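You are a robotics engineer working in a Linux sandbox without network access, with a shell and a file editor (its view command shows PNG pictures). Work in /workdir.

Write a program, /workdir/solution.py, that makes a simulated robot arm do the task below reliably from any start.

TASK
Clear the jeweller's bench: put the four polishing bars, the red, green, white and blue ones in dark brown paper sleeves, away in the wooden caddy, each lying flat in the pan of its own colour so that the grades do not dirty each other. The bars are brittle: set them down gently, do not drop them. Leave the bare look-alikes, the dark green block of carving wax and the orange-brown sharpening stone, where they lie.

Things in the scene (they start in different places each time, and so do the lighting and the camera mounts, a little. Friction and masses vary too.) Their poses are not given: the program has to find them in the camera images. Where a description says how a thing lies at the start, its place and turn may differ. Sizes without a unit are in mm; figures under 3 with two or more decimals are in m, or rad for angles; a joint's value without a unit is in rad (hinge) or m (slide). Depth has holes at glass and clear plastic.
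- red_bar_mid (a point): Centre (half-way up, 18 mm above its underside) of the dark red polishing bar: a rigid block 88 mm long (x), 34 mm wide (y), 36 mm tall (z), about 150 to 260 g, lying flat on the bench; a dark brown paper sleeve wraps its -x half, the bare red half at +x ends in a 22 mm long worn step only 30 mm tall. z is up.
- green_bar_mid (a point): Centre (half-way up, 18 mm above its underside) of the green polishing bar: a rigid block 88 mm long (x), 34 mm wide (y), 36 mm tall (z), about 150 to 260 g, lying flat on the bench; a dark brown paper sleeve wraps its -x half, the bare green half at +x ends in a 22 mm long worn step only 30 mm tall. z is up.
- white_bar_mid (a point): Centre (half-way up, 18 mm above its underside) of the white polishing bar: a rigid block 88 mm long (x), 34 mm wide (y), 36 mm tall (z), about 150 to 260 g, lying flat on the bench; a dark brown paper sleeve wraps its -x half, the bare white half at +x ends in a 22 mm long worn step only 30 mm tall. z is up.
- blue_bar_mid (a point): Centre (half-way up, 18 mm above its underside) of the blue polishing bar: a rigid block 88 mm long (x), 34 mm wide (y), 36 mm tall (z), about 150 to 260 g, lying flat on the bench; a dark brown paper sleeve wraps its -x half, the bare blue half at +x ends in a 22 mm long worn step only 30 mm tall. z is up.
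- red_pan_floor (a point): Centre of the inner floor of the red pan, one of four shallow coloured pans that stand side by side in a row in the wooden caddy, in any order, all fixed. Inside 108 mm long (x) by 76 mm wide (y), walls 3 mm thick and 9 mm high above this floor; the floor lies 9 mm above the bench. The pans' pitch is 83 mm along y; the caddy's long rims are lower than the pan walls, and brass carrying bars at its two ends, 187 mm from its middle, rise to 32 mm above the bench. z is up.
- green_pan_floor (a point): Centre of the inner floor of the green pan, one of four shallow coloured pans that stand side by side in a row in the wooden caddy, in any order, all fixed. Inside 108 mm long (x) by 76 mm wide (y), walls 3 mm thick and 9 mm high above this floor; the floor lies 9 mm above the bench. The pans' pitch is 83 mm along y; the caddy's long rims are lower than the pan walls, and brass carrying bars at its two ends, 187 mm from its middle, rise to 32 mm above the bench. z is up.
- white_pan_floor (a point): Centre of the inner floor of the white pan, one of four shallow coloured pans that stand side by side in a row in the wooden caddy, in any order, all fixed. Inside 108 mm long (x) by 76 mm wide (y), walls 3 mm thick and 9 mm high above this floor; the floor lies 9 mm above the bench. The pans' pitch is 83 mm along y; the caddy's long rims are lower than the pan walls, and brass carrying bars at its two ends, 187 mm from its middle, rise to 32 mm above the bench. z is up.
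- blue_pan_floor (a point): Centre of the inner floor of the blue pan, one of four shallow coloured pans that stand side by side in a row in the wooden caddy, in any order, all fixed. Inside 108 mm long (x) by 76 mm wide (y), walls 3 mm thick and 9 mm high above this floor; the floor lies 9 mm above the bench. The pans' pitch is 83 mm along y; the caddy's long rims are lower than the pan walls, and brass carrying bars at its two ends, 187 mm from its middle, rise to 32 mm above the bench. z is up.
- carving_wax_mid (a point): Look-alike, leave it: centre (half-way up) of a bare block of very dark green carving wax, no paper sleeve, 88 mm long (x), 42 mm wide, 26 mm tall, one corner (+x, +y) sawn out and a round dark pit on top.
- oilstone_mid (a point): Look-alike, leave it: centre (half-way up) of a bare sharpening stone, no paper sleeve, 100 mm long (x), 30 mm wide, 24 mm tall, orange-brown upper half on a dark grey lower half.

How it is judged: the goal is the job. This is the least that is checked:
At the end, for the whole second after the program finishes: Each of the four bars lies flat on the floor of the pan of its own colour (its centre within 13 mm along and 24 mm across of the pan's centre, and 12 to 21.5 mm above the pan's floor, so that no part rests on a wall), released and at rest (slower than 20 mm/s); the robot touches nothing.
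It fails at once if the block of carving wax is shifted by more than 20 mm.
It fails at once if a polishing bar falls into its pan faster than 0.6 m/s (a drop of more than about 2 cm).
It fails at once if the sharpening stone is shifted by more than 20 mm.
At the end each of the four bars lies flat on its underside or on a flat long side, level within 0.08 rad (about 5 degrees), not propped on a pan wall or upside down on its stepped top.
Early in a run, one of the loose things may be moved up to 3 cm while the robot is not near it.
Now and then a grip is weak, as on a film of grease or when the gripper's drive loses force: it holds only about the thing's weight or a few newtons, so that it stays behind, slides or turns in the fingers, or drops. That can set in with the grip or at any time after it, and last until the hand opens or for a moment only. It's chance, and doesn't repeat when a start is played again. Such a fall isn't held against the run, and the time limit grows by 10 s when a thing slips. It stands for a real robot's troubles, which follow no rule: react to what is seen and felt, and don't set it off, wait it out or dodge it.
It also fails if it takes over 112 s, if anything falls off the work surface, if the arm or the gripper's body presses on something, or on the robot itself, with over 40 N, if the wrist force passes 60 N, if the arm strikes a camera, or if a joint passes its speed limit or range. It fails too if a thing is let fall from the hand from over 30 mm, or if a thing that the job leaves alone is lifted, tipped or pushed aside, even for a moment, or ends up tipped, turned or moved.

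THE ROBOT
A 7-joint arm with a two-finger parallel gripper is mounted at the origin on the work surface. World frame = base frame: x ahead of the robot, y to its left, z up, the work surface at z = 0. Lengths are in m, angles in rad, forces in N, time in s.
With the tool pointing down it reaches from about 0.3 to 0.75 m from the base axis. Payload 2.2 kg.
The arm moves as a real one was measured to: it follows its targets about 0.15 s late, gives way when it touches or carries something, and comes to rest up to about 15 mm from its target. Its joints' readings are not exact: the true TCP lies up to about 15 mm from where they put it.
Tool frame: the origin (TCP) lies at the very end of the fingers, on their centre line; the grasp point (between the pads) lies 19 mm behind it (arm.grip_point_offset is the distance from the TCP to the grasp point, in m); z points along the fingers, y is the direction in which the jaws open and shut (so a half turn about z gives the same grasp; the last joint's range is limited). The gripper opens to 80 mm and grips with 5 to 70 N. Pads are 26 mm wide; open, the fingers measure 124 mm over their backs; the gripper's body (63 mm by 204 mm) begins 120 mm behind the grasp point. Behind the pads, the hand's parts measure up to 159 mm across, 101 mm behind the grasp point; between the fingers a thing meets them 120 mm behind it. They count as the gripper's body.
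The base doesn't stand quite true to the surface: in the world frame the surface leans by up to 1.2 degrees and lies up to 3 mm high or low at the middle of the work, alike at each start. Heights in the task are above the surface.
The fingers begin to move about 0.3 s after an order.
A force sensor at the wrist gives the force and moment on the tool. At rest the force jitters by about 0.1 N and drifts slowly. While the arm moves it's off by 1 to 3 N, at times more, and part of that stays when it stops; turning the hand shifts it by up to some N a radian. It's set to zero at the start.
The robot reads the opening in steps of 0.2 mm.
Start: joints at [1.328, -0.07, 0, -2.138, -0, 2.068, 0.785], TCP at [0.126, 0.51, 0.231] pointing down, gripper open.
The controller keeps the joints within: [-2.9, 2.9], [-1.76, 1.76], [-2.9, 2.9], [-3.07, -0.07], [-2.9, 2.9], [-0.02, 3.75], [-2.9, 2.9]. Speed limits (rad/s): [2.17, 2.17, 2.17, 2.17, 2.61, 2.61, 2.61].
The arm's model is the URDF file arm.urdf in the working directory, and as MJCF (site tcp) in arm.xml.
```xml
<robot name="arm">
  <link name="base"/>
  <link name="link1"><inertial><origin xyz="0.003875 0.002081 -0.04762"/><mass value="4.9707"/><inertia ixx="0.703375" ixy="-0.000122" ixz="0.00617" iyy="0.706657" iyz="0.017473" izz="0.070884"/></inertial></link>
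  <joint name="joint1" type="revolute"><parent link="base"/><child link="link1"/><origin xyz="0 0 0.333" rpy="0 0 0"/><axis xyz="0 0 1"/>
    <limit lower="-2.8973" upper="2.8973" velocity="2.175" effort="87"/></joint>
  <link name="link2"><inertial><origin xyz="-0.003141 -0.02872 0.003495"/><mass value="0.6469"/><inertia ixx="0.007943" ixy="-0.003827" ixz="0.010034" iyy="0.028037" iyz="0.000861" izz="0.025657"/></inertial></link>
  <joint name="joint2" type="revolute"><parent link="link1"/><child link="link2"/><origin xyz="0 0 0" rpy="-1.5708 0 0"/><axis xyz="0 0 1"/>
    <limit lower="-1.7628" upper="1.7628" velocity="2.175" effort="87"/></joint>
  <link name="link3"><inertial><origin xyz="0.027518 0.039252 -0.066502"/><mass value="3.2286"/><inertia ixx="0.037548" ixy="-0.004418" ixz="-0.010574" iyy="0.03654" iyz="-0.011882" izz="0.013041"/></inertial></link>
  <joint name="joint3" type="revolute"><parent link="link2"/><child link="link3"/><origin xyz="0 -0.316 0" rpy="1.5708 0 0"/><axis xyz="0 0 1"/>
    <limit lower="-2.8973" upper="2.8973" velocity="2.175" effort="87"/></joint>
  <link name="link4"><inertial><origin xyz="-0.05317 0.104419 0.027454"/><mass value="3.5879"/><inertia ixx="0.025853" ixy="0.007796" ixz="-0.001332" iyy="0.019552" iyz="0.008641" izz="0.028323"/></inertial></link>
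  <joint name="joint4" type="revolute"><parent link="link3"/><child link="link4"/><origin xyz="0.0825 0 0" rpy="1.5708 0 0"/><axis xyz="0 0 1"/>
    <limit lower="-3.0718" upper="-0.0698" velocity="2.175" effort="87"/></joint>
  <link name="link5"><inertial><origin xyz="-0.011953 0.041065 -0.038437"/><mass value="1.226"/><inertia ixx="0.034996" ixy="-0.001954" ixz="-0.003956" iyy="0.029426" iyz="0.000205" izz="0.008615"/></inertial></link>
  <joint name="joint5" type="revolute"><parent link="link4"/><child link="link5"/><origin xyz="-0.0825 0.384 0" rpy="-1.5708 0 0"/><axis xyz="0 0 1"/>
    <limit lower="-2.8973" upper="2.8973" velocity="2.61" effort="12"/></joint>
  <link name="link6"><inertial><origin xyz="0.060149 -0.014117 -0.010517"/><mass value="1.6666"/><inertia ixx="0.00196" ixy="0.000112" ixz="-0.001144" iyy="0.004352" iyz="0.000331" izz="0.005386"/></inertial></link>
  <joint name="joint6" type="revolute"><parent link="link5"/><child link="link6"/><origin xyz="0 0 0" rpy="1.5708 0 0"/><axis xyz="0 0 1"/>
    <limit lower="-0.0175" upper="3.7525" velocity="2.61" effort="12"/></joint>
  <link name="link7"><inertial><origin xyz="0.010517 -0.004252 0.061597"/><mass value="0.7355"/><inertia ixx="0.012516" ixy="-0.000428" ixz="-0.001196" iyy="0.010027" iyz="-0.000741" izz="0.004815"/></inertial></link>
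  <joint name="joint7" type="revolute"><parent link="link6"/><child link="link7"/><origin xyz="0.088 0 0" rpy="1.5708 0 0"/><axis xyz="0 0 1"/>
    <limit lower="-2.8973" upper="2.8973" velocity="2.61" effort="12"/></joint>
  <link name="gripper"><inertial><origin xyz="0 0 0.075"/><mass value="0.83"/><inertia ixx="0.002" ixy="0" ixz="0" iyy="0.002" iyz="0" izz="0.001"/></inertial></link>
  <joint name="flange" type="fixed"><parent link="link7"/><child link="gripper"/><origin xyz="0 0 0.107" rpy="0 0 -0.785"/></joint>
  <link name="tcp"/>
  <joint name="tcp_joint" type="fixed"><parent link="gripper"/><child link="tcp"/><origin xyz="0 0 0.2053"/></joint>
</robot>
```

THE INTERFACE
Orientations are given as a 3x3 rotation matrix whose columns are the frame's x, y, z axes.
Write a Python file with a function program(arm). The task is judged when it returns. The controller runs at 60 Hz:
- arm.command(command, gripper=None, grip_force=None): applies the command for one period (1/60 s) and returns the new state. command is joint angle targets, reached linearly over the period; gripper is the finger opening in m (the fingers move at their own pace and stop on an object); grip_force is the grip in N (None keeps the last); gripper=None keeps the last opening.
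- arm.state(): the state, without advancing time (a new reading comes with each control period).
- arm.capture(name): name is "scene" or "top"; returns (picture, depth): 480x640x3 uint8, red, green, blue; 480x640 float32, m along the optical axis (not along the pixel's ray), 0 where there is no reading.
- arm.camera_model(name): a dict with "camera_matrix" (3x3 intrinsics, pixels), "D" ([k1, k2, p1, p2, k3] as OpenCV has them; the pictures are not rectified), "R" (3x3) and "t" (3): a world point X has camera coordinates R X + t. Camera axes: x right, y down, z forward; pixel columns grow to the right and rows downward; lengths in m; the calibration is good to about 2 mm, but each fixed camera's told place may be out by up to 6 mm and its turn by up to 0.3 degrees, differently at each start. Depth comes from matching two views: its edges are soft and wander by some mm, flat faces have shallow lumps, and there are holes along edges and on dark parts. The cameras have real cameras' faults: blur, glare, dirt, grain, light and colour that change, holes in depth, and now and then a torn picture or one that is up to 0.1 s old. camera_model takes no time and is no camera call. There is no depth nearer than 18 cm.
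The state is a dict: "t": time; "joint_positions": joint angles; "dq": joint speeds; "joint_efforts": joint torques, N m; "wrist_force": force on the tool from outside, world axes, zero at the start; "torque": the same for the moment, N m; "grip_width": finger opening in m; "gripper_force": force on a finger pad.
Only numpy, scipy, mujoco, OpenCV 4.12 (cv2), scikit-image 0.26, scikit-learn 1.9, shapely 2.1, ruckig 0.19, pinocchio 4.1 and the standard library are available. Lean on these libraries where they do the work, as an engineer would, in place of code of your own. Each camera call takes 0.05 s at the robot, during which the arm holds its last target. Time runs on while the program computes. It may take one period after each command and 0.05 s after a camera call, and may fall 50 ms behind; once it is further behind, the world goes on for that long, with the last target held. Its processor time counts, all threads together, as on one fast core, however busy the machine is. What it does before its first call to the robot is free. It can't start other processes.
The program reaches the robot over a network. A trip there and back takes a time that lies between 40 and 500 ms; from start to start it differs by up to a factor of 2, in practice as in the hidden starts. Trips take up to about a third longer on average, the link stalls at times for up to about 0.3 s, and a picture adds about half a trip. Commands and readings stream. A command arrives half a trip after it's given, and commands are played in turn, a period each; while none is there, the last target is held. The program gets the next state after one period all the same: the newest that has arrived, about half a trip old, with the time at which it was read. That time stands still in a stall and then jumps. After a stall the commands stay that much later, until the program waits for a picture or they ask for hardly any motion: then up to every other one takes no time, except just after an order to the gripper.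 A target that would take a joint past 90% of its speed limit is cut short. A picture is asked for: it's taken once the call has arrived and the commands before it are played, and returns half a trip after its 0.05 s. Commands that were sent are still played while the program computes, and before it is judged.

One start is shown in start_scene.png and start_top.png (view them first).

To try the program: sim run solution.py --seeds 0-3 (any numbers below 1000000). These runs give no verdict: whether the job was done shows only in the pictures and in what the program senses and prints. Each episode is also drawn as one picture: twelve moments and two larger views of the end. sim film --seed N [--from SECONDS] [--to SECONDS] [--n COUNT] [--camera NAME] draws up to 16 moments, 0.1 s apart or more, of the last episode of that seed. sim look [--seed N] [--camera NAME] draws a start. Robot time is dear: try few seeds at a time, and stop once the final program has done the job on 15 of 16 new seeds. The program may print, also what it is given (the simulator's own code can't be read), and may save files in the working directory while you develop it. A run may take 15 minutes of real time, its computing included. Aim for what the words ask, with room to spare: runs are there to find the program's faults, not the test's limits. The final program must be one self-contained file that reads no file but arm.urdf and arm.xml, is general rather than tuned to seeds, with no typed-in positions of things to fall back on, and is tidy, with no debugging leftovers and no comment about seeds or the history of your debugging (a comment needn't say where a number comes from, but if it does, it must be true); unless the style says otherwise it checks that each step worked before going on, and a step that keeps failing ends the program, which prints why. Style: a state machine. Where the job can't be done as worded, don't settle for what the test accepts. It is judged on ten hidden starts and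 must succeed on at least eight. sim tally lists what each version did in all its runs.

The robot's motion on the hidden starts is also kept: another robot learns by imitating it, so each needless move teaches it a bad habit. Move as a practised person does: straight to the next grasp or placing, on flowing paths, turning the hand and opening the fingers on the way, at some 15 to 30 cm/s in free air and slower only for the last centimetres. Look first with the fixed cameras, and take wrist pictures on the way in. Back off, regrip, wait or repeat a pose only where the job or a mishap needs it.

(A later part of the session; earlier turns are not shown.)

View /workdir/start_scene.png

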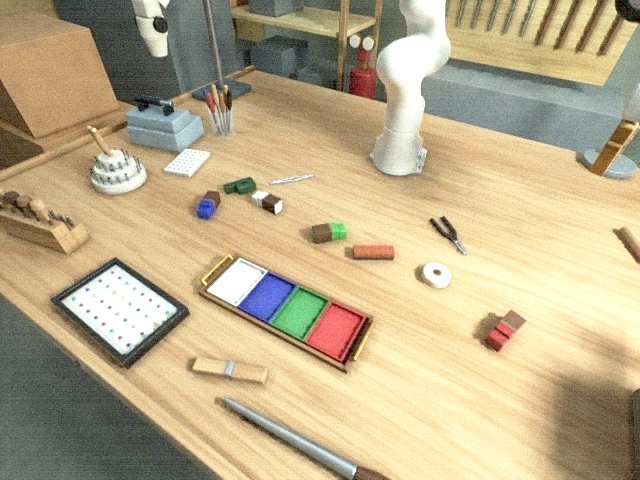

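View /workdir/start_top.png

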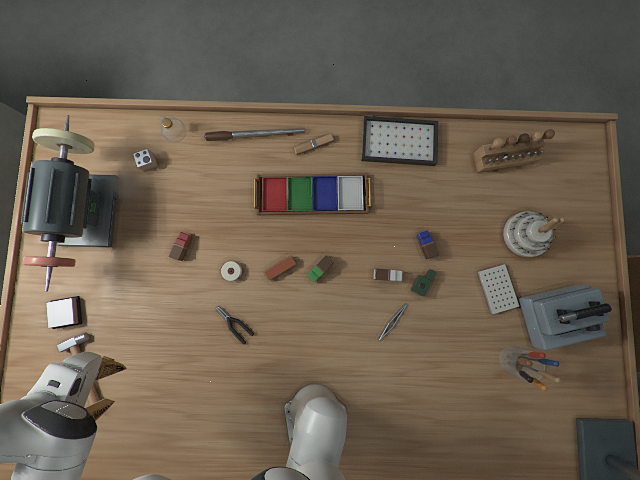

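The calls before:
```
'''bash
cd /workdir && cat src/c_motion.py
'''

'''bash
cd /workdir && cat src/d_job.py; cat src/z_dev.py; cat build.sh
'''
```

```text
# ------------------------------------------------------------------------------------ motion

# The arm behaves as springs and dampers at its joints and at its flange, with dry friction.
JOINT_STIFFNESS = np.array([40.0, 30, 50, 25, 35, 25, 10])
JOINT_DAMPING = np.array([4.0, 6, 5, 5, 3, 2, 1])
FLANGE_STIFFNESS = np.array([750.0, 750, 750, 15, 15, 15])
FLANGE_DAMPING = np.array([37.0, 37, 37, 2, 2, 2])
JOINT_FRICTION = np.array([0.85, 1.4, 1.0, 0.65, 0.6, 0.78, 0.33])
TOOL_LENGTH = 0.2053
HAND_SAG_LOAD = 1.6
BAR_WEIGHT = 2.0
WRIST_RANGE = 2.72
EXPOSURE = 0.05             # a picture is this much older than the state that comes with it
TOOL_TO_HAND = np.diag([1.0, -1, -1])


def wrist_allows(position, yaw):
    return abs(np.pi / 4 + np.arctan2(position[1], position[0]) - yaw) < WRIST_RANGE


class Mover:
    """Jerk-limited motion of a few coordinates, whose goal may change at any time."""

    def __init__(self, position):
        count = len(position)
        self.generator = ruckig.Ruckig(count, PERIOD)
        self.now, self.next = ruckig.InputParameter(count), ruckig.OutputParameter(count)
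        self.now.synchronization = ruckig.Synchronization.Phase
        self.now.current_position = list(position)
        self.go(position, np.ones(count), np.ones(count))

    @property
    def position(self):
        return np.array(self.now.current_position)

    def ahead(self, seconds):
        """Where the motion will be so much later."""
        if not 0 < self.time_left < np.inf:
            return self.position
        return np.array(self.next.trajectory.at_time(self.next.time + seconds)[0])

    def go(self, goal, speed, acceleration):
        self.now.control_interface = ruckig.ControlInterface.Position
        self.now.target_position = list(goal)
        self.now.max_velocity, self.now.max_acceleration = list(speed), list(acceleration)
        self.now.max_jerk = list(7 * np.asarray(acceleration))
        self.time_left = np.inf

    def stop(self):
        self.now.control_interface = ruckig.ControlInterface.Velocity
        self.now.max_jerk = list(20 * np.array(self.now.max_acceleration))
        self.time_left = np.inf

    def step(self):
        if self.time_left > 0:
            self.generator.update(self.now, self.next)
            self.next.pass_to_input(self.now)
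            self.time_left = max(self.next.trajectory.duration - self.next.time, 0)


class Robot:
    """Streams joint targets that make the hand follow two movers: across the bench, and up.

    The hand's frame lies at the fingertips with z towards the wrist, as the joint readings put it.
    """

    def __init__(self, arm, model):
        self.arm, self.model, self.data = arm, model, mujoco.MjData(model)
        self.state = arm.state()
        self.joints = np.array(self.state["joint_positions"])
        self.speeds, self.friction, self.trim = np.zeros(7), np.zeros(7), np.zeros(6)
        pose = self.hand()
        self.sweep = Mover([pose[0, 3], pose[1, 3], yaw_of(pose)])
        self.lift = Mover([pose[2, 3]])
        self.recent = deque([pose], maxlen=14)
        self.forces = deque([self.state["wrist_force"][2]], maxlen=5)
        self.opening, self.grip_force = self.width, None
        self.load, self.felt_load, self.touching = 0.0, 0.0, False

    @property
    def width(self):
        return self.state["grip_width"]

    @property
    def squeeze(self):
        return self.state["gripper_force"]

    @property
    def push(self):
        """Upward force on the hand, lightly smoothed."""
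        return np.mean(self.forces)

    @property
    def height(self):
        return self.lift.position[0]

    @property
    def goal(self):
        x, y, yaw = self.sweep.position
        return make_pose([x, y, self.height], yaw)

    @property
    def time_left(self):
        return max(self.sweep.time_left, self.lift.time_left)

    def hand(self, joints=None):
        self.data.qpos[:] = self.state["joint_positions"] if joints is None else joints
        mujoco.mj_kinematics(self.model, self.data)
        pose = np.eye(4)
        pose[:3, :3] = self.data.site("tcp").xmat.reshape(3, 3) @ TOOL_TO_HAND
        pose[:3, 3] = self.data.site("tcp").xpos
        return pose

    def _jacobian(self, point):
        """At a point of the hand, for the joints last given to hand()."""
        jacobian = np.zeros((6, 7))
        mujoco.mj_comPos(self.model, self.data)
        mujoco.mj_jac(self.model, self.data, jacobian[:3], jacobian[3:], point,
                      self.model.body("gripper").id)
        return jacobian

    @staticmethod
    def _error(goal, pose):
        turn = cv2.Rodrigues(goal[:3, :3] @ pose[:3, :3].T)[0].ravel()
        return np.r_[goal[:3, 3] - pose[:3, 3], turn]

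    def sweep_to(self, position, yaw, speed=0.27):
        way = position[:2] - self.sweep.position[:2]
        share = max(abs(way).max() / (np.linalg.norm(way) + 1e-9), 0.7)
        self.sweep.go([*position[:2], yaw], [speed * share] * 2 + [1.5], [0.75 * share] * 2 + [4.0])

    def lift_to(self, height, speed=0.2, acceleration=0.8):
        self.lift.go([height], [speed], [acceleration])

    def stop(self):
        self.sweep.stop()
        self.lift.stop()
        self.run_until(lambda: self.time_left == 0)

    def run_until(self, done, timeout=10.0):
        for _ in range(round(timeout / PERIOD)):
            if done():
                return True
            self.tick()
        return done()

    def capture(self, name):
        """A picture, its depth and the hand's pose when it was taken."""
        before = self.state
        picture, depth = self.arm.capture(name)
        self.state = after = self.arm.state()
        self.recent.extend([self.recent[-1]] * 7)
        back = EXPOSURE / max(after["t"] - before["t"], EXPOSURE)
        joints = (1 - back) * after["joint_positions"] + back * before["joint_positions"]
        return picture, depth, self.hand(joints)

    def tick(self):
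        self.sweep.step()
        self.lift.step()
        goal = self.goal
        self.recent.append(goal)
        joints = self.joints
        for _ in range(2):
            pose = self.hand(joints)
            # Damped least squares; the seventh equation keeps joint 3 at zero.
            task = np.vstack([self._jacobian(pose[:3, 3]), np.eye(7)[2]])
            inverse = np.linalg.solve(task.T @ task + 1e-4 * np.eye(7), task.T)
            joints = joints + inverse @ np.r_[self._error(goal, pose), -joints[2]]
        target = joints + self._feedforward(joints) + inverse[:, :6] @ self.trim
        low, high = self.model.jnt_range.T
        before = self.state["t"]
        self.state = self.arm.command(target.clip(low + 0.04, high - 0.04), self.opening,
                                      self.grip_force)
        if self.state["t"] > before:
            self.forces.append(self.state["wrist_force"][2])
            if not self.touching:
                self._update_trim()

    def _feedforward(self, joints):
        """The lead in the targets that pays for friction, damping, inertia and the load."""
        speeds = (joints - self.joints) / PERIOD
        accelerations = ((speeds - self.speeds) / PERIOD).clip(-6, 6)
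        self.joints, self.speeds = joints, speeds
        slip = np.minimum(abs(speeds) * PERIOD / 0.003, 0.25)
        self.friction += slip * (np.sign(speeds) - self.friction)
        self.felt_load += 0.15 * (HAND_SAG_LOAD + self.load - self.felt_load)
        flange = self._jacobian(transform(self.hand(joints), np.array([0, 0, TOOL_LENGTH])))
        inertial = np.zeros(7)
        mujoco.mj_crb(self.model, self.data)
        mujoco.mj_mulM(self.model, self.data, inertial, accelerations)
        damping = np.diag(JOINT_DAMPING) + flange.T * FLANGE_DAMPING @ flange
        stiffness = np.diag(JOINT_STIFFNESS) + flange.T * FLANGE_STIFFNESS @ flange
        torque = (JOINT_FRICTION * self.friction + 0.8 * (damping @ speeds + inertial)
                  + flange[2] * self.felt_load)
        return np.linalg.solve(stiffness, torque)

    def _update_trim(self):
        """Integrate the distance to the recent path, which does not depend on the link's delay."""
        pose = self.hand()
        goals = np.array(self.recent)[:max(len(self.recent) - 4, 1)]
        distance = (np.linalg.norm(goals[:, :3, 3] - pose[:3, 3], axis=1)
                    + 0.05 * np.linalg.norm(goals[:, :3, 0] - pose[:3, 0], axis=1))
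        limit = np.array([0.010, 0.010, 0.008, 0, 0, 0.03])
        error = self._error(goals[distance.argmin()], pose).clip(-limit / 2, limit / 2)
        self.trim = (self.trim + 3.0 * PERIOD * error).clip(-limit, limit)


class HandEye:
    """Where the camera sees the hand less where the joint readings put it, across the bench."""

    KERNEL = ConstantKernel(0.012 ** 2) * RBF(0.9) + ConstantKernel(0.0015 ** 2) * RBF(0.08)

    def __init__(self):
        self.places, self.offsets, self.variances = [], [], []
        self.field = None

    def add(self, place, offset, doubt):
        self.places.append(place[:2])
        self.offsets.append(offset)
        self.variances.append(doubt ** 2)
        self.field = GaussianProcessRegressor(self.KERNEL, alpha=np.array(self.variances),
                                              optimizer=None).fit(self.places, self.offsets)

    def offset(self, place):
        return self.field.predict([place[:2]])[0] if self.places else np.zeros(3)
```

```text
# --------------------------------------------------------------------------------------- job

TIP_HEIGHT = 0.012          # fingertips above a gripped bar's underside
BALANCE_POINT = -0.0014     # along a bar, which is lighter at its worn end
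LOOK_GAP = 0.024            # fingertips above a bar for the picture on the way in
HOVER_GAP = 0.027           # carried bar above the pan's floor for the picture on the way in
TRAVEL_GAP = 0.024          # lowest point of hand or load above the tallest bar
OPENING = 0.062
GRIP_FORCE = 40.0
FIRM_GRIP = 28.0            # anything less is a failing grip
LOOSE_GRIP = 6.0            # lets a bar swivel between the pads
LOOK_SPEED = 0.05           # of the descent while a picture is taken
MAX_TRIES = 5

HAND_STARTS = np.array([make_pose(shift) for shift in lattice(*[np.arange(-4, 5) * 0.006] * 3)
                        if np.linalg.norm(shift) < 0.028])

# The doubt in a guessed pose: three shifts and three turns.
HAND_SPREAD = [0.015, 0.015, 0.015, 0.005, 0.005, 0.005]
FLAT_SPREAD = [0.010, 0.010, 0.002, 0.005, 0.005, 0.3]
FREE_SPREAD = [0.010, 0.010, 0.010, 0.02, 0.15, 0.3]
HELD_SPREAD = [0.002, 0.001, 0.0005, 0.003, 0.003, 0.01]
SLID_SPREAD = [0.010, 0.002, 0.010, 0.003, 0.003, 0.01]


class Dropped(Exception):
    """The fingers have closed on nothing."""


@dataclass
class Grasp:
    pose: np.ndarray    # of the hand
    opening: float
    room: float         # least gap between the open fingers and anything else


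def plan_grasp(bar, obstacles):
    """The grasp near the bar's balance point that leaves the open fingers the most room."""
    frame = make_pose(transform(bar, np.array([BALANCE_POINT, 0, 0])), yaw_of(bar))
    points = to_local(frame, obstacles)
    points = points[(abs(points[:, :2]) < [0.055, 0.075]).all(1)]
    strays = 4
    x, y, z = np.vstack([points[::1 + len(points) // 400], np.ones((strays + 1, 3))]).T
    options = lattice([0, -0.005, 0.005, -0.012, 0.012, -0.024, 0.024],
                      [0, -0.002, 0.002, -0.004, 0.004],
                      [OPENING, 0.056, 0.051, 0.047, 0.043], [0, 0.005])
    along, aside, opening, rise = options.T[:, :, None]
    tip = TIP_HEIGHT + rise - BAR_HALF[2]
    thickness = np.interp(z - tip + 0.005, *FINGER_PROFILE.T)
    gaps = np.maximum(abs(y - aside) - opening / 2 - thickness, abs(x - along) - PAD_WIDTH / 2)
    outer = np.partition(np.maximum(gaps, 3 * (tip - z)), strays, axis=1)[:, [strays]]
    room = np.minimum(outer - 0.002, (opening - BAR_WIDTH) / 2 - abs(aside))
    comfort = np.minimum(room, 0.009) + 0.1 * room
    best = (comfort - 0.25 * abs(along) - 0.05 * abs(aside) - 0.4 * rise).argmax()
    shift = [along[best, 0], aside[best, 0], tip[best, 0]]
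    return Grasp(frame @ make_pose(shift), opening[best, 0], room[best, 0])


def extent(bar):
    """How far a bar in this pose reaches from its middle along each axis."""
    return abs(bar[:3, :3]) @ BAR_HALF


def top_of(bar):
    return bar[2, 3] + extent(bar)[2]


def laid_flat(bar, surface):
    """The bar's pose once it lies flat at the same place, on a surface of this height."""
    return make_pose([*bar[:2, 3], surface + BAR_HALF[2]], yaw_of(bar))


def distance(pose, other):
    return np.linalg.norm((pose - other)[:2, 3])


def fit_bar(view, guess, hand=None):
    if guess[2, 3] < BAR_HALF[2] + 0.003 and guess[2, 2] > 0.995:
        return fit_shape(view, BAR, laid_flat(guess, 0), FLAT_SPREAD, hand=hand)
    return fit_shape(view, BAR, guess, FREE_SPREAD, hand=hand)


class Job:
    """The state machine: each state is a method that returns the next state."""

    def __init__(self, arm, model):
        self.robot = Robot(arm, model)
        self.cameras = {name: Camera(arm.camera_model(name)) for name in ("scene", "top")}
        self.hand_eye = HandEye()
        self.bars, self.pans, self.clutter = {}, {}, np.zeros((0, 3))
        self.colour = None          # the bar being worked on
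        self.grasp = None
        self.held = None            # that bar's pose in the hand
        self.setbacks = Counter()

    def run(self):
        state = self.survey
        while state is not None:
            try:
                state = state()
            except Dropped:
                state = self.retry("the bar slipped out of the fingers", self.recover)

    def say(self, text):
        print(f"{self.robot.state['t']:5.1f} s  {self.colour or 'bench'}: {text}")

    def retry(self, reason, state, otherwise=None):
        """Go to state after a setback; to otherwise, if given, when it is not the first."""
        self.setbacks[self.colour, reason] += 1
        count = self.setbacks[self.colour, reason]
        if count >= MAX_TRIES:
            raise Failure(f"{reason}, {count} times")
        self.say(reason)
        return otherwise if otherwise and count > 1 else state

    # Seeing.

    def look(self, name="scene"):
        return View(self.cameras[name], *self.robot.capture(name))

    def hand(self, view=None):
        """The hand's shape, and its pose in the scene camera's frame: now, or in a view."""
        pose = self.robot.hand() if view is None else view.hand.copy()
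        pose[:3, 3] += self.hand_eye.offset(pose[:3, 3])
        return HANDS[np.clip(round(self.robot.width / 0.002), 0, len(HANDS) - 1)], pose

    def measure_hand(self, view):
        """Find the hand in the view and learn from it how far off the joint readings are."""
        shape, guess = self.hand(view)
        fit = fit_shape(view, shape, guess, HAND_SPREAD, HAND_STARTS)
        surprise = np.linalg.norm(fit.pose[:3, 3] - guess[:3, 3])
        if not fit.good or surprise > (0.018 if self.hand_eye.places else 0.035):
            return False
        told = view.hand[:3, 3]
        self.hand_eye.add(told, fit.pose[:3, 3] - told, 0.015 / np.sqrt(fit.count))
        return True

    def note_bars(self, views, guesses, hand=None):
        """Refine the guessed poses and keep those that a view confirms; returns their colours."""
        found = []
        for colour, guess in guesses.items():
            for view in views:
                fit = fit_bar(view, guess, hand)
                if fit.good and top_of(fit.pose) > BAR_HEIGHT - 0.006:
                    self.bars[colour] = fit.pose
                    found.append(colour)
                    break
        return found

    def without_bars(self, view, cloud):
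        """What stands on the bench, less the bars and the smear of depth around and behind them."""
        cloud = cloud[cloud[:, 2] > 0.010]
        for bar in self.bars.values():
            points = to_local(bar, cloud)
            own = (abs(points) < BAR_HALF + 0.013).all(1)
            near = (abs(points) < 0.1).all(1)
            own[near] |= BAR.hides(points[near], to_local(bar, view.camera.eye), 0.008)
            cloud = cloud[~own]
        return cloud

    def plan(self, colour, fresh=()):
        others = [transform(bar, BAR.edge_points) for c, bar in self.bars.items() if c != colour]
        return plan_grasp(self.bars[colour], np.vstack([self.clutter, *others, *fresh]))

    def in_pan(self, colour):
        """The bar's pose in its pan's frame, and how far it overhangs the walls (< 0: not)."""
        bar = np.linalg.inv(self.pans[colour]) @ self.bars[colour]
        return bar, max(abs(bar[:2, 3]) + extent(bar)[:2] - [PAN_LENGTH / 2, PAN_WIDTH / 2])

    def is_home(self, colour):
        """A bar well inside the walls must be on the floor; near a wall it must also look so."""
        bar, overhang = self.in_pan(colour)
        lift = bar[2, 3] - BAR_HALF[2]
        return overhang < -0.001 and lift < (0.007 if overhang < -0.004 else 0.002)

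    # Moving.

    def wait(self, done, timeout=10.0):
        """Keep moving until done() holds, and watch over a bar in the hand meanwhile."""
        def finished():
            if self.held is not None and self.robot.width < BAR_WIDTH - 0.007:
                raise Dropped
            return done()
        return self.robot.run_until(finished, timeout)

    def sweep_to(self, pose):
        """Start the hand across to a pose seen by the camera; returns that pose's height."""
        position = pose[:3, 3] - self.hand_eye.offset(pose[:3, 3])
        self.robot.sweep_to(position, yaw_near(pose, self.robot.sweep.position[2]))
        return position[2]

    def glide_to(self, pose, hanging=0.0):
        """Up, across and down through a pose in one flowing path, with a load below the tips.

        Returns as the hand passes the pose, sinking slowly and straight.
        """
        robot = self.robot
        tallest = max([top_of(bar) for colour, bar in self.bars.items()
                       if self.held is None or colour != self.colour] + [BAR_HEIGHT])
        clear = tallest + hanging - self.hand_eye.offset(robot.sweep.position)[2]
        height = pose[2, 3] - self.hand_eye.offset(pose[:3, 3])[2]
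        travel = max(clear + TRAVEL_GAP, height + 0.012)
        if robot.height < travel:
            robot.lift_to(travel)
            self.wait(lambda: robot.lift.ahead(0.15)[0] > clear)
        self.sweep_to(pose)
        robot.tick()
        if robot.height > travel:
            robot.lift_to(height - 0.010,
                          (robot.height - height) / max(robot.sweep.time_left - 0.2, 0.6))
            self.wait(lambda: robot.height < height + 0.015)
        else:
            self.wait(lambda: robot.sweep.time_left < min((travel - height) / LOOK_SPEED, 0.6))
        robot.lift_to(height - 0.010, LOOK_SPEED)
        self.wait(lambda: robot.height < height and robot.sweep.time_left == 0)

    def rise(self, height):
        offset = self.hand_eye.offset(self.robot.sweep.position)[2]
        self.robot.lift_to(max(height - offset, self.robot.height))
        self.wait(lambda: self.robot.time_left == 0)

    def facing(self, pose, *yaws):
        """The pose or its half turn: the one in the wrist's range that is nearer to the yaws."""
        def cost(option):
            yaw = yaw_near(option, self.robot.sweep.position[2])
            return (sum(abs(yaw - other) for other in yaws)
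                    + 100 * (not wrist_allows(option[:3, 3], yaw)))
        return min([pose, pose @ make_pose(0, np.pi)], key=cost)

    def placing(self, gap):
        """The hand's pose that holds the bar's middle over its pan's, gap above lying on it."""
        pan = self.pans[self.colour]
        pose = make_pose(0, yaw_of(pan) - half_turns(yaw_of(self.held)))
        pose[:3, 3] = pan[:3, 3] + [0, 0, BAR_HALF[2] + gap] - transform(pose, self.held[:3, 3])
        return pose

    # States.

    def survey(self):
        """Level and align the cameras, and find the pans, the bars and everything else."""
        views = []
        for name, camera in self.cameras.items():
            picture, depth, _ = self.robot.capture(name)
            camera.level(depth)
            views.append(View(camera, picture, depth))
        scene, top = views
        caddy, caddy_from_top = find_caddy(scene), find_caddy(top)
        if caddy is None or caddy_from_top is None:
            return self.retry("the caddy was not found", self.survey)
        top.camera.pose = make_pose(caddy[:3, 3] - caddy_from_top[:3, 3]) @ top.camera.pose
        blocks = find_blocks(np.vstack([view.cloud(0.06) for view in views]), 12)
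        found = self.note_bars(views, name_bars(views, blocks))
        if len(found) < len(COLOURS):
            missing = ", ".join(colour for colour in COLOURS if colour not in found)
            return self.retry(f"bars not found ({missing})", self.survey)
        middles = np.array([bar[:3, 3] for bar in self.bars.values()])
        from_top = np.array([fit_bar(top, bar).pose[:3, 3] for bar in self.bars.values()])
        weights = np.ones(len(middles))
        for _ in range(4):
            match = planar_match(from_top, middles, weights)
            weights = 1 / (0.002 ** 2 + ((transform(match, from_top) - middles) ** 2).sum(1))
        top.camera.pose = match @ top.camera.pose
        caddy, misfit = fit_caddy(views, caddy)
        if misfit > 0.005:
            return self.retry("the pans were not seen clearly", self.survey)
        self.pans = name_pans(views, caddy)
        self.clutter = self.without_bars(top, top.cloud(0.06))
        return self.choose

    def choose(self):
        """Take next the bar that begins the shortest round, if it has room and its pan is free."""
        todo = [colour for colour in COLOURS if not self.is_home(colour)]
        if not todo:
            return self.inspect
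        grasps = {colour: self.plan(colour) for colour in todo}

        def cost(order):
            stops = [self.robot.sweep.position[:2]]
            for colour in order:
                stops += [self.bars[colour][:2, 3], self.pans[colour][:2, 3]]
            taken = any(np.linalg.norm(self.bars[other][:2, 3] - stops[2]) < PAN_WIDTH
                        for other in order[1:])
            return (np.linalg.norm(np.diff(stops, axis=0), axis=1).sum() + 10 * taken
                    + (grasps[order[0]].room < 0.003))

        self.colour = min(itertools.permutations(todo), key=cost)[0]
        self.grasp = grasps[self.colour]
        return self.approach

    def approach(self):
        """Bring the open fingers over the bar."""
        pan_yaw = yaw_of(self.pans[self.colour])
        pose = self.facing(self.grasp.pose, self.robot.sweep.position[2], pan_yaw, pan_yaw).copy()
        pose[2, 3] = top_of(self.bars[self.colour]) + LOOK_GAP + 0.012 * (not self.hand_eye.places)
        self.robot.opening = self.grasp.opening
        self.glide_to(pose)
        return self.align

    def align(self):
        """Measure the fingers and the bar, which may have been moved, in one picture."""
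        view = self.look()
        if not self.measure_hand(view):
            reason = "the fingers were not seen clearly"
            if not self.hand_eye.places or not self.setbacks[self.colour, reason]:
                self.robot.stop()
                return self.retry(reason, self.align)
        hand, bar = self.hand(view), self.bars[self.colour]
        cloud = view.cloud(hand[1][2, 3] - 0.008, around=bar[:3, 3])
        guesses = [bar] + [
            make_pose([*block[:2, 3], bar[2, 3]],
                      yaw_of(bar) + half_turns(yaw_of(block) - yaw_of(bar)), pitch_of(bar))
            for block, _ in find_blocks(cloud, 4) if distance(block, bar) < 0.045]
        fit = min((fit_bar(view, guess, hand) for guess in guesses), key=lambda fit: fit.misfit)
        if not fit.good or fit.support < 0.65:
            self.robot.stop()
            return self.retry("the bar is not where it was", self.align, self.search)
        self.bars[self.colour] = fit.pose
        moved = distance(fit.pose, bar)
        if moved > 0.008:
            self.say(f"the bar has moved by {moved * 1000:.0f} mm")
        self.grasp = self.plan(self.colour, [self.without_bars(view, cloud)])
        return self.descend

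    def descend(self):
        """Go down around the bar, ordering the fingers shut so that they start on arrival."""
        robot = self.robot
        robot.opening, robot.grip_force = self.grasp.opening, GRIP_FORCE
        height = self.sweep_to(self.facing(self.grasp.pose, robot.sweep.position[2]))
        self.wait(lambda: robot.sweep.time_left < 0.38
                  and abs(robot.width - robot.opening) < 0.004, 4.0)
        calm = robot.push

        def blocked():
            return robot.push > calm + 7

        robot.lift_to(height, 0.15, 0.6)
        self.wait(lambda: robot.lift.time_left < 0.4 or blocked())
        if not blocked():
            robot.opening = 0.0
            self.wait(lambda: robot.time_left == 0 or blocked())
        if blocked():
            return self.retry("the fingers met something on the way down", self.search)
        return self.grip

    def grip(self):
        """Close the fingers and start to lift; put the bar back if the grip is felt to fail."""
        robot = self.robot
        robot.opening, robot.touching = 0.0, True
        self.wait(lambda: robot.squeeze > FIRM_GRIP, 1.5)
        robot.touching = False
        if abs(robot.width - BAR_WIDTH) > 0.006:
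            return self.retry("the fingers did not close on the bar", self.search)
        # Closing centres the bar between the fingers and squares it to them.
        held = np.linalg.inv(self.hand()[1]) @ self.bars[self.colour]
        self.held = make_pose(held[:3, 3] * [1, 0, 1], np.pi * (held[0, 0] < 0), pitch_of(held))
        start, robot.load = robot.height, BAR_WEIGHT
        robot.lift_to(start + 0.06)
        self.wait(lambda: robot.height > start + 0.012 or robot.squeeze < FIRM_GRIP)
        if robot.squeeze >= FIRM_GRIP:
            return self.carry
        robot.lift_to(start)
        self.wait(lambda: robot.lift.time_left < 0.15)
        self.held, robot.load, robot.opening = None, 0.0, self.grasp.opening
        self.wait(lambda: robot.width > BAR_WIDTH + 0.005, 1.5)
        return self.retry("the grip is weak", self.grip, self.approach)

    def carry(self):
        """Take the bar to just above its pan."""
        droop = extent(self.held)[2] - BAR_HALF[2]
        self.glide_to(self.placing(HOVER_GAP + droop), extent(self.held)[2] - self.held[2, 3])
        return self.aim

    def aim(self):
        """Measure the hand over the pan, and touch up the bar's place between the fingers."""
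        view = self.look()
        self.measure_hand(view)
        hand = self.hand(view)
        fit = fit_shape(view, BAR, hand[1] @ self.held, HELD_SPREAD, hand=hand)
        held = np.linalg.inv(hand[1]) @ fit.pose
        if fit.good and np.linalg.norm(held[:3, 3] - self.held[:3, 3]) < 0.006:
            self.held[:2, 3] = held[:2, 3]
        return self.lower

    def lower(self):
        """Set the bar down until the pan takes its weight."""
        robot = self.robot
        floor = self.sweep_to(self.placing(0))
        self.wait(lambda: robot.sweep.time_left < 0.38)
        calm = min(robot.push, 0)

        def landed():
            return robot.push > calm + 3.5

        robot.lift_to(floor - 0.02, 0.06, 0.5)
        self.wait(lambda: robot.height < floor + 0.013 or landed())
        robot.lift_to(floor - 0.02, 0.03, 0.5)
        self.wait(lambda: robot.height < floor + 0.002 or landed())
        robot.touching = True
        if not self.wait(landed, 1.5):
            return self.retry("the pan's floor was not felt", self.seat)
        if robot.hand()[2, 3] > floor + 0.006:
            return self.retry("the bar landed early", self.seat)
        return self.release

    def seat(self):
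        """The bar has slid, turned or met a wall: let it swivel flat, then see where it is."""
        robot = self.robot
        robot.grip_force = LOOSE_GRIP
        robot.lift_to(robot.hand()[2, 3] - 0.003, 0.035, 0.5)
        self.wait(lambda: robot.squeeze < 2 * LOOSE_GRIP, 0.6)
        lowest = self.placing(-TIP_HEIGHT / 2)[2, 3] - self.hand_eye.offset(robot.goal[:3, 3])[2]
        robot.lift_to(lowest - 0.008, 0.03, 0.5)
        self.wait(lambda: robot.push > 6 or robot.lift.time_left == 0)
        robot.lift_to(robot.hand()[2, 3] - 0.002, 0.035, 0.5)
        view = self.look()
        hand = self.hand(view)
        flat = laid_flat(hand[1] @ self.held, PAN_FLOOR)
        fit = fit_shape(view, BAR, flat, SLID_SPREAD, hand=hand)
        self.bars[self.colour] = fit.pose if fit.good else flat
        self.held = np.linalg.inv(hand[1]) @ self.bars[self.colour]
        if self.in_pan(self.colour)[1] < -0.003:
            return self.release
        robot.grip_force = GRIP_FORCE
        self.wait(lambda: robot.squeeze > FIRM_GRIP, 0.6)
        self.rise(self.placing(HOVER_GAP)[2, 3])
        robot.touching = False
        return self.retry("the bar is at the pan's wall", self.lower)

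    def release(self):
        """Let go, and see where the bar lies while the fingers start to open."""
        robot = self.robot
        held, self.held = self.held, None
        robot.lift_to(robot.hand()[2, 3] - 0.002, 0.035, 0.5)
        robot.opening, robot.load = OPENING, 0.0
        self.wait(lambda: False, 0.1)
        view = self.look()
        self.measure_hand(view)
        hand = self.hand(view)
        flat = laid_flat(hand[1] @ held, PAN_FLOOR)
        fit = fit_shape(view, BAR, flat, HELD_SPREAD, hand=hand)
        self.bars[self.colour] = fit.pose if fit.good else flat
        if not self.wait(lambda: robot.width > BAR_WIDTH + 0.004, 2.0):
            raise Failure("the fingers do not open")
        robot.touching = False
        if not self.is_home(self.colour):
            return self.retry("the bar does not lie flat in its pan", self.search)
        self.say("set down")
        return self.choose

    def recover(self):
        """The hand is empty: go straight back if the bar stayed behind, else look for it."""
        robot = self.robot
        self.held, robot.load, robot.touching = None, 0.0, False
        robot.opening = self.grasp.opening
        bar, hand = self.bars[self.colour], self.hand()[1]
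        robot.stop()
        if distance(hand, bar) < 0.02:
            self.wait(lambda: robot.width > robot.opening / 2, 1.5)
            return self.approach
        bar[:2, 3] = hand[:2, 3]
        return self.search

    def search(self):
        """Open, rise clear and find the bars again."""
        robot = self.robot
        robot.opening = max(robot.width, self.grasp.opening)
        robot.stop()
        if robot.squeeze > 0:
            self.wait(lambda: robot.width > robot.opening - 0.004, 1.5)
        self.rise(0.14)
        self.wait(lambda: robot.width > robot.opening - 0.004, 1.5)
        views, hand = [self.look(name) for name in self.cameras], self.hand()
        cloud = np.vstack([view.cloud(0.11) for view in views])
        near = [np.linalg.norm(cloud - bar[:3, 3], axis=1) < 0.2 for bar in self.bars.values()]
        blocks = find_blocks(cloud[np.any(near, 0)], 12)
        found = self.note_bars(views, name_bars(views, blocks), hand)
        reason = "the bar is out of sight"
        if self.colour not in found and self.setbacks[self.colour, reason]:
            # A bar that shows no sleeve is known by being the one block left over.
            others = [bar for colour, bar in self.bars.items() if colour != self.colour]
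            spare = [block for block, _ in blocks
                     if distance(block, self.bars[self.colour]) < 0.15
                     and all(distance(block, other) > 0.03 for other in others)]
            found = self.note_bars(views, dict(zip([self.colour], spare)), hand)
        return self.choose if self.colour in found else self.retry(reason, self.step_aside)

    def step_aside(self):
        """Swing the arm towards the other side of the bench, out of the cameras' way."""
        x, y, yaw = self.robot.sweep.position
        swing = -0.45 if y > 0 else 0.45
        self.robot.sweep_to(transform(make_pose(0, swing), np.array([x, y, 0])), yaw + swing)
        self.wait(lambda: self.robot.time_left == 0)
        return self.search

    def inspect(self):
        """Lift the hand clear and confirm that each bar lies in its pan."""
        self.rise(0.11)
        view = self.look()
        hand = self.hand(view)
        for colour in COLOURS:
            self.colour = colour
            fit = fit_bar(view, self.bars[colour], hand)
            if fit.good:
                self.bars[colour] = fit.pose
            elif fit.count > 20:
                return self.retry("the bar is not where it was put", self.inspect, self.search)
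            if not self.is_home(colour):
                return self.retry("the bar does not lie flat in its pan", self.inspect, self.choose)
        for colour in COLOURS:
            self.colour = colour
            bar, overhang = self.in_pan(colour)
            if shows_underside(view, self.bars[colour], colour):
                raise Failure("the bar lies upside down in its pan and cannot be turned over")
            along, across, up = bar[:3, 3] * 1000
            self.say(f"in its pan: {along:+.1f} mm along, {across:+.1f} across, {up:.1f} up, "
                     f"{-overhang * 1000:.1f} clear of the walls")
        return None


def program(arm):
    job = Job(arm, mujoco.MjModel.from_xml_path("arm.xml"))
    try:
        job.run()
    except Failure as failure:
        job.robot.stop()
        job.say(f"giving up: {failure}")


import pickle, time
_LOG=dict(ticks=[],caps=[],states=[],fits=[])
class _Proxy:
    def __init__(s,arm): s.a=arm; s.job=None
    def state(s): return s.a.state()
    def camera_model(s,n): m=s.a.camera_model(n); _LOG[n]=m; return m
    def capture(s,n):
        r=s.a.capture(n); _LOG['caps'].append((n,r,s.a.state(),len(_LOG['ticks']),s.job.cameras[n].pose.copy())); return r
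    def command(s,q,g=None,f=None):
        r=s.a.command(q,g,f); R=s.job.robot; _LOG['ticks'].append((np.array(q),g,r,R.recent[-1],R.trim.copy(),R.joints)); return r
_fit=fit_shape
def fit_shape(view,shape,guess,spread,starts=None,hand=None):
    r=_fit(view,shape,guess,spread,starts,hand)
    if starts is None: _LOG['fits'].append((len(_LOG['caps'])-1,view.camera.pose.copy(),'bar' if shape is BAR else HANDS.index(shape),guess,r.pose,r.support,r.count,r.misfit))
    return r
def _wrap(name):
    f=getattr(Job,name)
    def g(self):
        t=time.process_time(); e=[name,len(_LOG['ticks']),self.robot.state['t'],self.colour,self.grasp and (self.grasp.opening,self.grasp.room),self.held]; _LOG['states'].append(e)
        return f(self)
    setattr(Job,name,g)
for _n in 'survey choose approach align grip carry aim lower seat descend recover release search step_aside inspect'.split(): _wrap(_n)
def _truth(job):
    R=job.robot; R.lift_to(.2); R.sweep_to(np.array([.3,.45,0]),.9,.4); R.run_until(lambda:R.time_left==0); job.look('top'); job.look('scene')
def program(arm):
    p=_Proxy(arm); job=p.job=Job(p,mujoco.MjModel.from_xml_path("arm.xml"))
    try: job.run(); _truth(job)
    except Failure as e: job.robot.stop(); job.say(f"stopped: {e}")
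    finally:
        _LOG.update(pans=job.pans,bars=job.bars,he=(job.hand_eye.places,job.hand_eye.offsets),clutter=job.clutter)
        n=f"data/r{int(time.time()*1000)%100000000}"; os.mkdir(n); caps=_LOG.pop('caps'); pickle.dump(_LOG,open(n+'/log.pkl','wb')); print(n)
        for i in range(0,len(caps),20): pickle.dump(caps[i:i+20],open(f'{n}/caps{i:03}.pkl','wb'))
cat src/a_head.py src/b_vision.py src/c_motion.py src/d_job.py > solution.py; cat solution.py src/z_dev.py > dev.py
```

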